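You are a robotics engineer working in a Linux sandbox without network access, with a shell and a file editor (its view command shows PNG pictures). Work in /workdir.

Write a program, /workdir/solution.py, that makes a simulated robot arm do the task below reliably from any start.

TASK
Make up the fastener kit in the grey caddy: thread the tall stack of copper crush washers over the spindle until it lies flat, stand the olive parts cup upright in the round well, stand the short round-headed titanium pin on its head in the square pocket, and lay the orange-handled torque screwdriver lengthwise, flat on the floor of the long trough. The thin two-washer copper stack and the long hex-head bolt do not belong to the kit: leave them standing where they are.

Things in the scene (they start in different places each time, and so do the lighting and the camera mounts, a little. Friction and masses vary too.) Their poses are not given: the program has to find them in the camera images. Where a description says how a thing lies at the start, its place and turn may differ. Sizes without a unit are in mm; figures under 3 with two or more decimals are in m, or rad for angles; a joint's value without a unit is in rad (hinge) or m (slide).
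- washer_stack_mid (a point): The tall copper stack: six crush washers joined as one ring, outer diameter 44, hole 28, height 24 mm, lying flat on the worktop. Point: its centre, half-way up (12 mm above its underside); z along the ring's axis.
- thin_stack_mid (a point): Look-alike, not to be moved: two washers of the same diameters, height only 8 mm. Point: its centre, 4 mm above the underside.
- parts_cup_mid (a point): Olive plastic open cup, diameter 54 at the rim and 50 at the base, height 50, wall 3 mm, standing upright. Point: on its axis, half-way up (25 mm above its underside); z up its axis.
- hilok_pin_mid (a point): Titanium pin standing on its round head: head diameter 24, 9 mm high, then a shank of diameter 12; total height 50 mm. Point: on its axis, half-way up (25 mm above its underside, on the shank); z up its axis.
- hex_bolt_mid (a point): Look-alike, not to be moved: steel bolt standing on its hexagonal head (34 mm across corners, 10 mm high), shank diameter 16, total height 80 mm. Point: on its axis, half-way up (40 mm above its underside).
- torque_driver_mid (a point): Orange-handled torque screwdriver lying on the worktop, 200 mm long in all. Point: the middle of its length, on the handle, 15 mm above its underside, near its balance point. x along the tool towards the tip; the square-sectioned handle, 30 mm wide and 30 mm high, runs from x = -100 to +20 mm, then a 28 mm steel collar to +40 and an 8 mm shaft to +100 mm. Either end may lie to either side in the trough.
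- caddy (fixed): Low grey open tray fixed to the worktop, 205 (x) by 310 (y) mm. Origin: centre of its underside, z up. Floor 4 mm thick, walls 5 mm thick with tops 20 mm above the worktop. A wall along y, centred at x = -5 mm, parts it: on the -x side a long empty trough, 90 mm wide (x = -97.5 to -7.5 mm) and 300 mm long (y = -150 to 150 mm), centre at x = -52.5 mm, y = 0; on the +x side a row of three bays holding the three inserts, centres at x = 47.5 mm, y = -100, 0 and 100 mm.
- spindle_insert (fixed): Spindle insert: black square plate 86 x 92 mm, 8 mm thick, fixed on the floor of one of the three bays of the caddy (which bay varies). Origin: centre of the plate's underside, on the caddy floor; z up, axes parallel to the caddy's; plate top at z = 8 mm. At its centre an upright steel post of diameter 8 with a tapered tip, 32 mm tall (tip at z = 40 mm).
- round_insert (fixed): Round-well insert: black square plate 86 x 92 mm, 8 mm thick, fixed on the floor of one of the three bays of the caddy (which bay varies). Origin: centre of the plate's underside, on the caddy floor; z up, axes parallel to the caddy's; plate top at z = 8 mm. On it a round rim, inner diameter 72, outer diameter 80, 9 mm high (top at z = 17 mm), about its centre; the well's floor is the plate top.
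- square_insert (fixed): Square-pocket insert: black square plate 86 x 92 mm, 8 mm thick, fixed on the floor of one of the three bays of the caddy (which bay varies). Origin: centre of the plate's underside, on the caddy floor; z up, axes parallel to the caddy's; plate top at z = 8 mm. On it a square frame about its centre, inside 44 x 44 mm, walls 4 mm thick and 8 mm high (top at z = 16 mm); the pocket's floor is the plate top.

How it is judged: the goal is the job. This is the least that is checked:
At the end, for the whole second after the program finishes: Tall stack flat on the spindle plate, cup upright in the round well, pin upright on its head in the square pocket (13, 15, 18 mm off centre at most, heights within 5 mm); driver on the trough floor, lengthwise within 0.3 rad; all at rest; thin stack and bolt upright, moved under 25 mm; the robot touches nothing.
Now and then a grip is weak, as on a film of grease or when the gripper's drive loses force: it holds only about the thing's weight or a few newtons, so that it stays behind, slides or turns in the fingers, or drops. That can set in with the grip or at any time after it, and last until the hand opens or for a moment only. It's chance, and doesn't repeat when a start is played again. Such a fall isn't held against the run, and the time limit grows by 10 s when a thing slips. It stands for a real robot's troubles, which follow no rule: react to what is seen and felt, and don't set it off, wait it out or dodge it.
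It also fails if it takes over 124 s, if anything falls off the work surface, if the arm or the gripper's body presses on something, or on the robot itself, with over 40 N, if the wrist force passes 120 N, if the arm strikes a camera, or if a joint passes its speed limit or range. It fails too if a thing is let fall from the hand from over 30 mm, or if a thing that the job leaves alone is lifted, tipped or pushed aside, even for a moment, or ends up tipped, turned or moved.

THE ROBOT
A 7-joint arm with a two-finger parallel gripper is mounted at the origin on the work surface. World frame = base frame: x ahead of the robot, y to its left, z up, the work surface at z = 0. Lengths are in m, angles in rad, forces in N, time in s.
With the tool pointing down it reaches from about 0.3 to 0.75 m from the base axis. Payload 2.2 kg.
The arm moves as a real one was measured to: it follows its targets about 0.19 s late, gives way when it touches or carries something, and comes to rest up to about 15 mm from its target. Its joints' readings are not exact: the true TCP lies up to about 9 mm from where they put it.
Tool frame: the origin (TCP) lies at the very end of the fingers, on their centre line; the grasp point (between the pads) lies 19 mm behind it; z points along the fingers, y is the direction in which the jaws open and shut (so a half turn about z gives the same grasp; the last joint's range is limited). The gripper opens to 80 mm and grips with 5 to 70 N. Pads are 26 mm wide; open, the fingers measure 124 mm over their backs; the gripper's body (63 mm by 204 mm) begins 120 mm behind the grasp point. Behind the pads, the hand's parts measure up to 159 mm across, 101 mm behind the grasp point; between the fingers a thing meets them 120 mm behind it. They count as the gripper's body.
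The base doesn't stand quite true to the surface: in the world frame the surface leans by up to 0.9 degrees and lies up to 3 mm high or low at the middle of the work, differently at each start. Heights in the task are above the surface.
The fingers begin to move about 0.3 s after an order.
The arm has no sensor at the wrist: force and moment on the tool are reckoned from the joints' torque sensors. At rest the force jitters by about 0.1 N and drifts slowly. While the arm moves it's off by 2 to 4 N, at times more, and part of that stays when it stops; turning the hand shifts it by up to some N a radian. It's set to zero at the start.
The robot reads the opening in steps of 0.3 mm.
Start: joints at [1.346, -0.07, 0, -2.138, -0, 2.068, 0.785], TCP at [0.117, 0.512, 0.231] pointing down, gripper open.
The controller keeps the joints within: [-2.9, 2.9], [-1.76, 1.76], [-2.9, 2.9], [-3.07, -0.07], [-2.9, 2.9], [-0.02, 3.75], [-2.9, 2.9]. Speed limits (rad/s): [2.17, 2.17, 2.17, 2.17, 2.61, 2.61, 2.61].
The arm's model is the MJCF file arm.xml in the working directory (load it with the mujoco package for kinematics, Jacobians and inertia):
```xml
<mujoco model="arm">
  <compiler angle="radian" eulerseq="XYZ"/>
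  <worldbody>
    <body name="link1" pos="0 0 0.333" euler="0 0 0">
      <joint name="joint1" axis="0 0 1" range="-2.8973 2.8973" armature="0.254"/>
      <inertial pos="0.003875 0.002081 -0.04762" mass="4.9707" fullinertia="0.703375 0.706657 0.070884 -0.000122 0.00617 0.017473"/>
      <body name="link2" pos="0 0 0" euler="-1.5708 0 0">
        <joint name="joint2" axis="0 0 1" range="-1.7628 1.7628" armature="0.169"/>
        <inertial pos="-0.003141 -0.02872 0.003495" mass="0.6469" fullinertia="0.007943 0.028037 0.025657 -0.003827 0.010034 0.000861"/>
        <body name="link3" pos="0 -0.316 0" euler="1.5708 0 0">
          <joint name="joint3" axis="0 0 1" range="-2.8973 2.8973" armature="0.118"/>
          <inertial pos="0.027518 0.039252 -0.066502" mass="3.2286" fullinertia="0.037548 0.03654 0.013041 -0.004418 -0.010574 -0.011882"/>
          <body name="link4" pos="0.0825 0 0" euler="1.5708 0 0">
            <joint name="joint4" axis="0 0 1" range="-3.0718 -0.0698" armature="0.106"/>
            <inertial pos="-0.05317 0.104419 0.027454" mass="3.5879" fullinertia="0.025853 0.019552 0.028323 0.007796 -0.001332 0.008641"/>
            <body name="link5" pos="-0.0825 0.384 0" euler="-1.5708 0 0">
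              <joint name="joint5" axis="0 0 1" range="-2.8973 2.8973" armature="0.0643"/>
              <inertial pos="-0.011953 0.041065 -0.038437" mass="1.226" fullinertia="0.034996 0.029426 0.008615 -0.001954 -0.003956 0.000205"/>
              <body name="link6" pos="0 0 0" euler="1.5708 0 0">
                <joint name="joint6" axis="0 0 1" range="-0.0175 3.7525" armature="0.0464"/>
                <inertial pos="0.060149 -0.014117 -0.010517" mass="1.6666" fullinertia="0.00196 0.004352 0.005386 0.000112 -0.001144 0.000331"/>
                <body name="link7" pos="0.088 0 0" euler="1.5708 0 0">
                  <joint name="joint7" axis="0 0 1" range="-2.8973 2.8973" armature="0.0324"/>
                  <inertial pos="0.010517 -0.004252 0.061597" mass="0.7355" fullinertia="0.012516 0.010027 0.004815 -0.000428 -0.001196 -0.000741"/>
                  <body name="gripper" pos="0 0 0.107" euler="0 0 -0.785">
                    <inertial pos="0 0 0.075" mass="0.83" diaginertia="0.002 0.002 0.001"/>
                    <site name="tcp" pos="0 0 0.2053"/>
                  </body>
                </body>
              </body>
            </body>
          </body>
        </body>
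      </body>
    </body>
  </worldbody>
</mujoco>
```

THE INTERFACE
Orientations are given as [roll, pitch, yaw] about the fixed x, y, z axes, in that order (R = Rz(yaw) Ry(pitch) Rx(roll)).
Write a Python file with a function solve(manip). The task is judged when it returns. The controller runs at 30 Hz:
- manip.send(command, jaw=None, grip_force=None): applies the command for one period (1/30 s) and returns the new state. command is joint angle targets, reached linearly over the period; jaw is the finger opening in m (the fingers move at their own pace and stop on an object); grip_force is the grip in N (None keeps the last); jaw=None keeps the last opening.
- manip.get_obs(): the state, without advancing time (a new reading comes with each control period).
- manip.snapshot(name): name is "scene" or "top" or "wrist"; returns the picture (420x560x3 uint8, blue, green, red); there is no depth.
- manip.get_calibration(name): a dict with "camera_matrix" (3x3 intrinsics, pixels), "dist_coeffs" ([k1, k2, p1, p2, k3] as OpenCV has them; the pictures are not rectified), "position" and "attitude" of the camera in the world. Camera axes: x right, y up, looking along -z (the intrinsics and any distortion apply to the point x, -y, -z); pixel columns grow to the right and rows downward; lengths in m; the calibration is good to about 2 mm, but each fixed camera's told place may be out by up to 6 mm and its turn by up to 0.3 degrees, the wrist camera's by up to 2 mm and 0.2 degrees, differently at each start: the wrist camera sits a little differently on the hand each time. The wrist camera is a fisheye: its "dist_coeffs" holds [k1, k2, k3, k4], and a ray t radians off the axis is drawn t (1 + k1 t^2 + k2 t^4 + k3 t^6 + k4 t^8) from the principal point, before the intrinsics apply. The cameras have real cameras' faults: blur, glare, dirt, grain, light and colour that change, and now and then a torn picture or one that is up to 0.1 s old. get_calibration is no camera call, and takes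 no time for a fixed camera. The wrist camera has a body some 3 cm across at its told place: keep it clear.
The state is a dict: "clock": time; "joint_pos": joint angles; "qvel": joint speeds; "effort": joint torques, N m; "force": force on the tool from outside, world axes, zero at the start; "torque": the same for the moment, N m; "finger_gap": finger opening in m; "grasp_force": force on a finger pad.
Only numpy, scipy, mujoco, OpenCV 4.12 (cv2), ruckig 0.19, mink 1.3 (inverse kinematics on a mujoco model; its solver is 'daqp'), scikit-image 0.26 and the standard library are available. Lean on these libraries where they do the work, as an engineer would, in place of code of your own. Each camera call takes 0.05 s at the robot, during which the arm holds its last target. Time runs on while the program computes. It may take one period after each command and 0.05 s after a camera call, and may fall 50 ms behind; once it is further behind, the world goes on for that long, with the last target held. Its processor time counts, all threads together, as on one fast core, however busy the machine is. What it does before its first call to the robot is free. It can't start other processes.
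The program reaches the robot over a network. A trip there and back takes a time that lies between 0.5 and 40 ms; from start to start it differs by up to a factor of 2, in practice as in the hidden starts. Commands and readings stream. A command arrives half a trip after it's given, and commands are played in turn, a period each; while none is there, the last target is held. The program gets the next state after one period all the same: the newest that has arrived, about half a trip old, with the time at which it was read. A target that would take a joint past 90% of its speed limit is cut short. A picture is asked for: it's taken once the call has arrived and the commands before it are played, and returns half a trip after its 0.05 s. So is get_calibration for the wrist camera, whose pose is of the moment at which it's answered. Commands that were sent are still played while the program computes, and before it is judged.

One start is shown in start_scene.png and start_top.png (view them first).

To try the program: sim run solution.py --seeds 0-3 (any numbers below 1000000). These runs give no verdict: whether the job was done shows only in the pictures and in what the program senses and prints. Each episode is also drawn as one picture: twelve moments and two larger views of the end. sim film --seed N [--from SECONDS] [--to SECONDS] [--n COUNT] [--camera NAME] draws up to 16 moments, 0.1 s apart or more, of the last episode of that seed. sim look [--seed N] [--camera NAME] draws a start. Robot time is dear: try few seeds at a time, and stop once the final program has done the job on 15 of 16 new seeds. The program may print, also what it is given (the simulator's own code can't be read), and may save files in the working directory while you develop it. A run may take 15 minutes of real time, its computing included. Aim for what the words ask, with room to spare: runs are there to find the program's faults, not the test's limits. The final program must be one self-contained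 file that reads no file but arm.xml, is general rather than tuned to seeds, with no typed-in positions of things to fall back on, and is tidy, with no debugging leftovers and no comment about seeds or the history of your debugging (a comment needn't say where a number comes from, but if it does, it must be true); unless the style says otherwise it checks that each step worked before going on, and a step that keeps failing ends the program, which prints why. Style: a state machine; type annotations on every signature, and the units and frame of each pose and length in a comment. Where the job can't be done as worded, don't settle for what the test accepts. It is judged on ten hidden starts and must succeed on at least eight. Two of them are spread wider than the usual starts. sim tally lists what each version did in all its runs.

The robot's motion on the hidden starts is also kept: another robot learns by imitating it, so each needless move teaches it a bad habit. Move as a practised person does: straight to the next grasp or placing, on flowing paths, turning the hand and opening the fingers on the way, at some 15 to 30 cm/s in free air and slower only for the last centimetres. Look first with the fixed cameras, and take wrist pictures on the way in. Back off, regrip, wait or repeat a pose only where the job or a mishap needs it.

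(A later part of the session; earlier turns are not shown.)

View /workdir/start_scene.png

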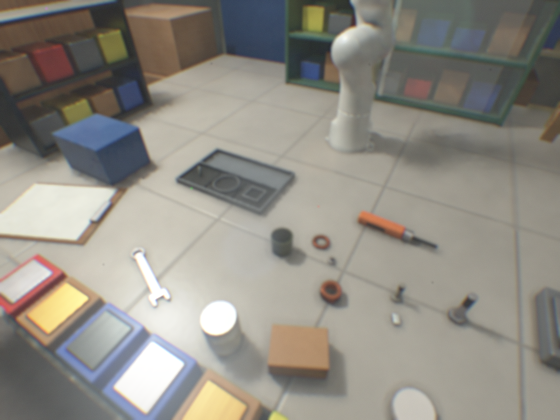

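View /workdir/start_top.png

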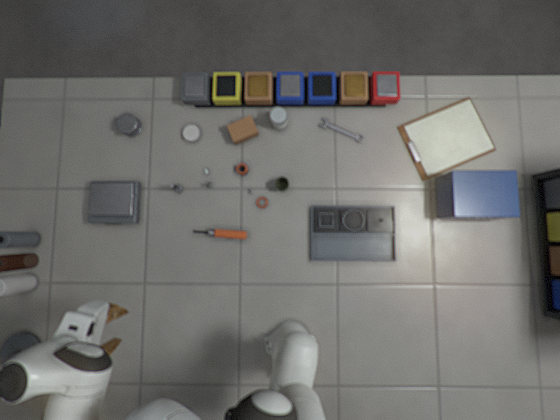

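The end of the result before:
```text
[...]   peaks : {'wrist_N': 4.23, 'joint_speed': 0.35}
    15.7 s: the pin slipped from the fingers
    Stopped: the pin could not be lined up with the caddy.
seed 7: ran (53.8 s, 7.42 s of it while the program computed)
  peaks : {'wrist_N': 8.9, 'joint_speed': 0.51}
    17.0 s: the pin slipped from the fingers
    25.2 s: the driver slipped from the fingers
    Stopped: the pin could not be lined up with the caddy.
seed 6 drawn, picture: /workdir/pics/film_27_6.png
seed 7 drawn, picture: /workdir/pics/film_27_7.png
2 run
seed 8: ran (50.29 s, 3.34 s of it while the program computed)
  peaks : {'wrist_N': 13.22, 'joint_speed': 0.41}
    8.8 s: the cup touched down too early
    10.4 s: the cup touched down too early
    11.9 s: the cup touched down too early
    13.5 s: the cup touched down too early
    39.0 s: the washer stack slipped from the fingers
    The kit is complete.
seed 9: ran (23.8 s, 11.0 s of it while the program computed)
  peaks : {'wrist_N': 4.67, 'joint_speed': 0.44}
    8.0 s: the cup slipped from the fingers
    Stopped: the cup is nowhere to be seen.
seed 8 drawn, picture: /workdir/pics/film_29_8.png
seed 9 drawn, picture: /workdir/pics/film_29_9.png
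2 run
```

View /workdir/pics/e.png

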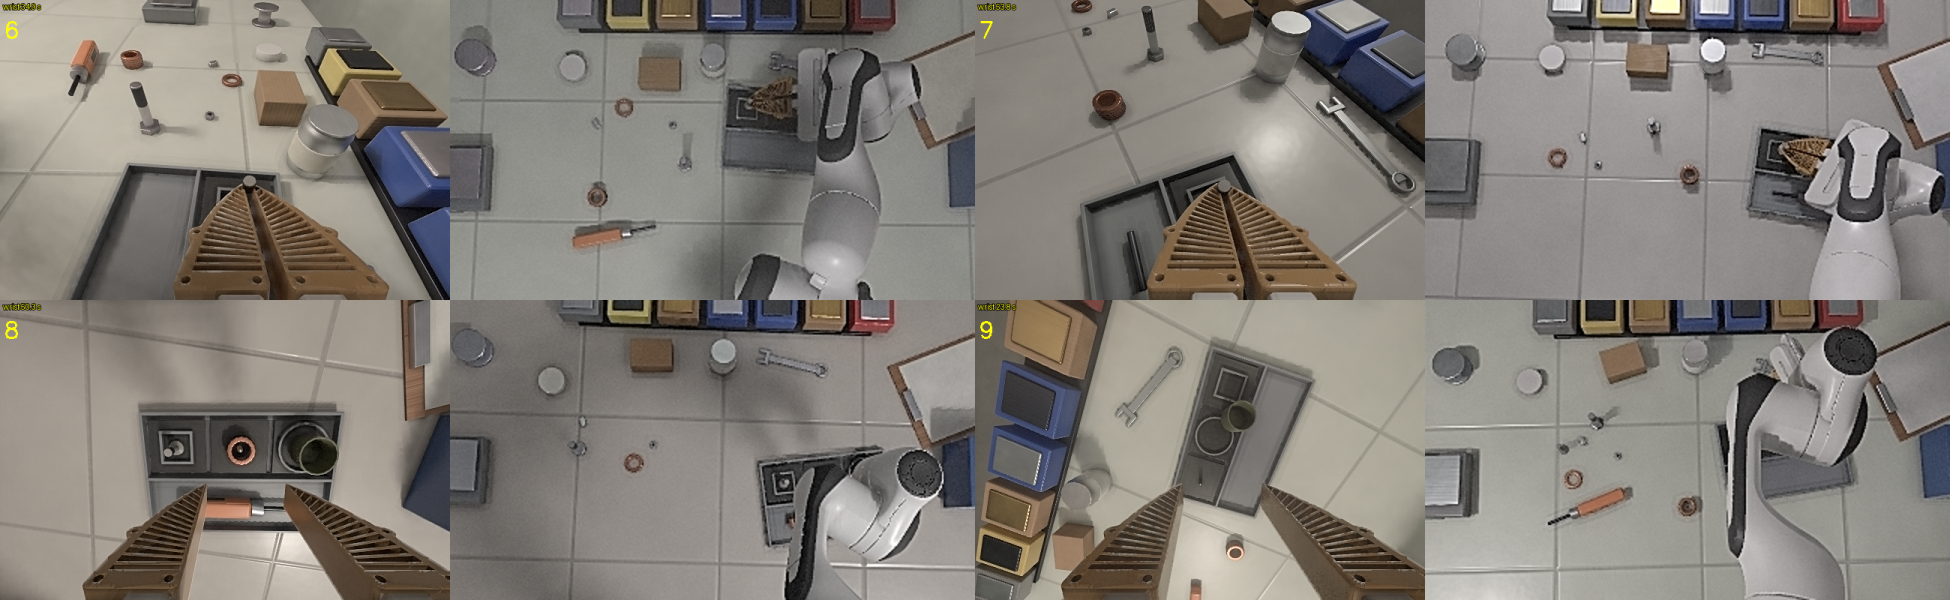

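```bash
cd /workdir; for s in 6 7 8 9; do cp data/r$s.pkl data/rf$s.pkl; done; python show.py 6 17 23.5; cp pics/t.png pics/t6.png; python show.py 7 40 43|tail -8;  python show.py 9 7 24 full | grep -v "0.00 0.00"; cp pics/t.png pics/t9.png; python show.py 8 4 17
```

View /workdir/pics/t6.png

View /workdir/pics/t9.png

View /workdir/pics/t.png

View /workdir/pics/p.png

```text
18.0:choose 18.2:reach 20.7:grip 21.4:carry
17.18 search driver [389.9 251.   31.4] sc 0.81 0.36 tool [-122.  -186.6   79. ] [-44.8  89.4  -0.1]
17.18 search cup [ 667.9 -259.9   41.6] sc 0.00 0.00 tool [-207.3  388.7   68.8] [   1.8   -0.1 -100. ]
17.18 search thin [688.2 244.5  12.2] sc 0.79 1.00 tool [112.4  -1.9  98.8] [   0.2    0.  -100. ]
17.18 search stack [462.7 304.1  15.4] sc 0.65 1.00 tool [ -31.8 -185.3   95.2] [   0.2    0.  -100. ]
17.18 search bolt [542.8  86.9  41.7] sc 0.50 1.00 tool [-98.5  36.5  68.9] [   0.2    0.  -100. ]
17.18 search caddy [ 627.7 -160.     5.1] sc 0.18 0.27 -0.074
17.18 search pin [613.9 241.9  22.3] sc 0.32 1.00 tool [ 51.6 -44.5  88.6] [-10.3  86.9  48.3]
19.71 reach pin [610.7 238.3  17.7] sc 0.50 1.00 tool [62.8 16.4 64.6] [ 85.1 -22.3 -47.6]
19.91 reach pin [610.4 240.6  18.7] sc 0.52 1.00 tool [67.8 13.5 61.1] [ 80.4  -7.6 -58.9]
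20.21 reach pin [609.6 241.4  18.1] sc 0.52 1.00 tool [53.3 -1.7 39.3] [ 77.7  -0.9 -62.9]
20.50 reach pin [611.2 237.5  17.5] sc 0.57 0.99 tool [15.6 -3.1 17.9] [ 79.5  -1.1 -60.7]
40.3:carry
8.1:search
7.23 carry cup [ 593.5 -154.7  101.8] sc 0.51 0.74 tool [-2.5  1.4 -0.9] [ -4.8  -0.  -99.9]
7.23 carry caddy [ 560.1 -209.7    6.8] sc 0.60 0.53 0.123
7.42 carry cup [ 603.  -190.2   99.5] sc 0.51 0.74 tool [-2.3  1.5 -1.3] [ -5.1  -0.  -99.9]
7.42 carry caddy [ 559.8 -208.7    8.3] sc 0.58 0.63 0.122
7.71 carry cup [ 607.  -197.4   83.6] sc 0.25 0.94 tool [ 2.5 -0.2 -6.1] [-85.9   0.  -51.2]
7.71 carry caddy [ 559.2 -211.9    5.8] sc 0.68 0.64 0.127
8.01 carry cup [ 607.9 -204.3   67.5] sc 0.31 0.67 tool [-3.8  0.6 -2.7] [-85.5   0.  -51.9]
8.01 carry caddy [ 560.  -211.6    5.2] sc 0.71 0.63 0.13
9.07 search stack [436.3  32.2   8.9] sc 0.64 0.89 tool [ 146.  -266.3  100.7] [   0.     0.3 -100. ]
9.07 search caddy [ 559.5 -212.7    3.9] sc 0.65 0.74 0.13
9.07 search cup [ 695.5 -248.    34.5] sc 0.18 1.00 tool [35.8 99.1 76.1] [-12.5  -7.6 -98.9]
12.13 search stack [438.1  27.1  10.9] sc 0.63 1.00 tool [ 142.8 -263.3  227.9] [   0.1    0.3 -100. ]
12.13 search caddy [ 558.5 -217.3    4.6] sc 0.60 0.95 0.121
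12.13 search cup [ 904.8 -162.8   34.3] sc 0.33 0.84 tool [214.7 235.5 206.2] [ 48.8  82.1 -29.7]
18.92 search driver [442.9 284.8  15. ] sc -0.00 0.12 tool [-483.1  -44.4  225.5] [-99.8  -5.9   0.1]
18.92 search stack [435.9  26.5   9.7] sc 0.59 1.00 tool [-249.3   65.8  230.5] [  -0.1    0.1 -100. ]
18.92 search caddy [ 557.  -218.3    5.9] sc 0.67 0.94 0.122
18.92 search cup [ 572.2 -270.6   40.3] sc 0.23 1.00 tool [ 77.5  60.5 199.4] [ 93.5 -33.5  12. ]
5.4:grip 6.0:carry 8.8:snag 8.9:carry 10.3:snag 10.4:carry 11.8:snag 12.0:carry 13.4:snag 13.6:carry 14.9:snag 15.1:release 15.5:check 15.9:choose 16.0:reach
4.33 reach cup [719.5  66.9  26.5] sc 0.54 0.80 tool [-22.6  52.7  85.2] [  -0.     0.1 -100. ]
4.53 reach cup [716.1  68.4  25.1] sc 0.54 1.00 tool [-8.5 10.5 87.7] [   0.2    0.4 -100. ]
4.83 reach cup [714.1  72.9  30.4] sc 0.60 1.00 tool [ 5.1 -7.6 51.1] [   0.     0.1 -100. ]
5.14 reach cup [713.6  74.4  30.4] sc 0.59 1.00 tool [ 5.8 -4.6  9.9] [   0.    -0.1 -100. ]
8.28 carry cup [ 545.  -302.1  104.3] sc 0.57 0.71 tool [-3.  -0.9 -5. ] [   2.8    0.  -100. ]
8.28 carry caddy [ 457.9 -261.3   -0.1] sc 0.55 0.65 0.138
8.46 carry cup [ 527.3 -335.2  101.8] sc 0.55 0.84 tool [-2.6 -0.8 -5. ] [   1.6    0.  -100. ]
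8.46 carry caddy [ 455.3 -270.6   -0.6] sc 0.61 0.66 0.132
8.64 carry cup [ 520.6 -349.3   87.1] sc 0.26 0.86 tool [-3.2  3.4 -5.6] [ 40.9  -0.  -91.3]
8.64 carry caddy [ 458.6 -263.2    2.3] sc 0.64 0.68 0.138
8.85 snag cup [ 525.3 -352.5   63.6] sc 0.32 0.74 tool [ 3.6 -0.4 -2.1] [ 21.6   0.  -97.6]
8.85 snag caddy [ 457.6 -261.6    1.6] sc 0.64 0.63 0.134
9.32 carry cup [ 521.6 -352.8   83.9] sc 0.33 0.73 tool [ 2.1 -1.8 -7.6] [ 52.7  -0.  -85. ]
9.32 carry caddy [ 458.2 -263.4    1.1] sc 0.64 0.66 0.132
9.52 carry cup [ 521.9 -339.4  101.4] sc 0.32 0.77 tool [ 4.7 -6.1 -0.1] [-66.8   0.  -74.4]
9.52 carry caddy [ 458.1 -263.3    0. ] sc 0.63 0.70 0.133
9.82 carry cup [ 516.8 -342.8  115.1] sc 0.22 0.84 tool [ 5.5 -7.2 -5. ] [-93.5   0.  -35.5]
9.82 carry caddy [ 458.1 -263.6    0.8] sc 0.65 0.73 0.134
10.13 carry cup [ 517.1 -350.9   89.5] sc 0.32 0.73 tool [ 2.4 -1.8 -8.1] [ 52.8  -0.  -84.9]
10.13 carry caddy [ 458.2 -263.1    2.2] sc 0.64 0.67 0.135
10.38 snag cup [ 519.2 -354.2   67.5] sc 0.31 0.77 tool [ 0.8 -0.  -5.1] [ 43.8  -0.  -89.9]
10.38 snag caddy [ 458.2 -262.3    1.5] sc 0.64 0.63 0.135
10.84 carry cup [ 520.4 -354.    82. ] sc 0.26 0.77 tool [ 1.6 -0.  -7.9] [ 54.3  -0.  -84. ]
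10.84 carry caddy [ 458.5 -262.6    0.4] sc 0.67 0.66 0.134
11.04 carry cup [ 514.9 -348.2  110.9] sc 0.32 0.80 tool [ 1.5 -7.9 -7.4] [-85.9   0.  -51.3]
11.04 carry caddy [ 458.1 -263.3   -0. ] sc 0.65 0.71 0.132
11.33 carry cup [ 519.  -350.5  120.2] sc 0.26 0.74 tool [ 1.3 -1.2 -7.8] [ 52.9  -0.  -84.9]
11.33 carry caddy [ 458.  -263.8    0.9] sc 0.65 0.73 0.133
11.64 carry cup [ 517.9 -350.8   89. ] sc 0.28 0.74 tool [ 1.2 -1.1 -7.5] [ 52.9  -0.  -84.8]
11.64 carry caddy [ 458.2 -263.2    2.3] sc 0.65 0.67 0.135
11.93 snag cup [ 521.1 -350.5   65.6] sc 0.33 0.73 tool [ 4.3 -0.6 -3.4] [ 20.6   0.  -97.8]
11.93 snag caddy [ 458.2 -262.2    1.5] sc 0.65 0.63 0.136
12.39 carry cup [ 520.4 -353.6   81.8] sc 0.26 0.77 tool [ 1.5 -0.1 -8. ] [ 53.8  -0.  -84.3]
12.39 carry caddy [ 458.6 -262.5    5.6] sc 0.66 0.65 0.136
12.59 carry cup [ 516.5 -346.2  106.5] sc 0.25 0.84 tool [ 4.1 -7.9 -3.4] [-93.6   0.  -35.2]
12.59 carry caddy [ 457.3 -263.4    2.7] sc 0.71 0.71 0.133
12.88 carry cup [ 519.8 -350.9  121.5] sc 0.22 0.76 tool [ 1.7 -0.3 -8.4] [ 54.1  -0.  -84.1]
12.88 carry caddy [ 457.2 -263.9    3.1] sc 0.71 0.72 0.132
13.18 carry cup [ 517.7 -350.2   98.4] sc 0.28 0.75 tool [ 1.1 -0.9 -7.5] [ 53.5  -0.  -84.5]
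13.18 carry caddy [ 457.3 -263.3    4.1] sc 0.70 0.69 0.133
13.49 snag cup [ 514.8 -345.4   64.3] sc 0.33 0.78 tool [ 2.9 -9.5 -2.5] [-68.5   0.  -72.9]
13.49 snag caddy [ 457.6 -262.2    3. ] sc 0.69 0.62 0.134
13.97 carry cup [ 516.1 -345.    75.2] sc 0.32 0.78 tool [ 3.9 -9.8 -2.6] [-69.2   0.  -72.2]
13.97 carry caddy [ 457.9 -262.7    2.1] sc 0.69 0.65 0.134
14.17 carry cup [ 517.2 -345.9  104.7] sc 0.28 0.83 tool [ 3.  -8.5 -2.6] [-93.5   0.  -35.4]
14.17 carry caddy [ 457.4 -263.5    2. ] sc 0.71 0.70 0.133
14.47 carry cup [ 514.3 -349.3  115.4] sc 0.34 0.81 tool [-1.5 -6.6 -3.7] [-85.5   0.  -51.9]
14.47 carry caddy [ 457.3 -263.9    3.2] sc 0.72 0.72 0.132
14.76 carry cup [ 519.6 -350.2   87.3] sc 0.27 0.74 tool [ 2.6 -0.9 -3.5] [ 38.2  -0.  -92.4]
14.76 carry caddy [ 458.1 -263.2    2.2] sc 0.65 0.68 0.135
15.03 snag cup [ 519.5 -354.2   66.7] sc 0.31 0.76 tool [ 0.6  0.1 -4.9] [ 43.3  -0.  -90.1]
15.03 snag caddy [ 457.6 -262.2    3. ] sc 0.69 0.62 0.134
15.91 check cup [ 514.  -361.8   38.7] sc 0.69 1.00 tool [-8.9 -0.8 34.1] [  3.1  -1.4 -99.9]
```

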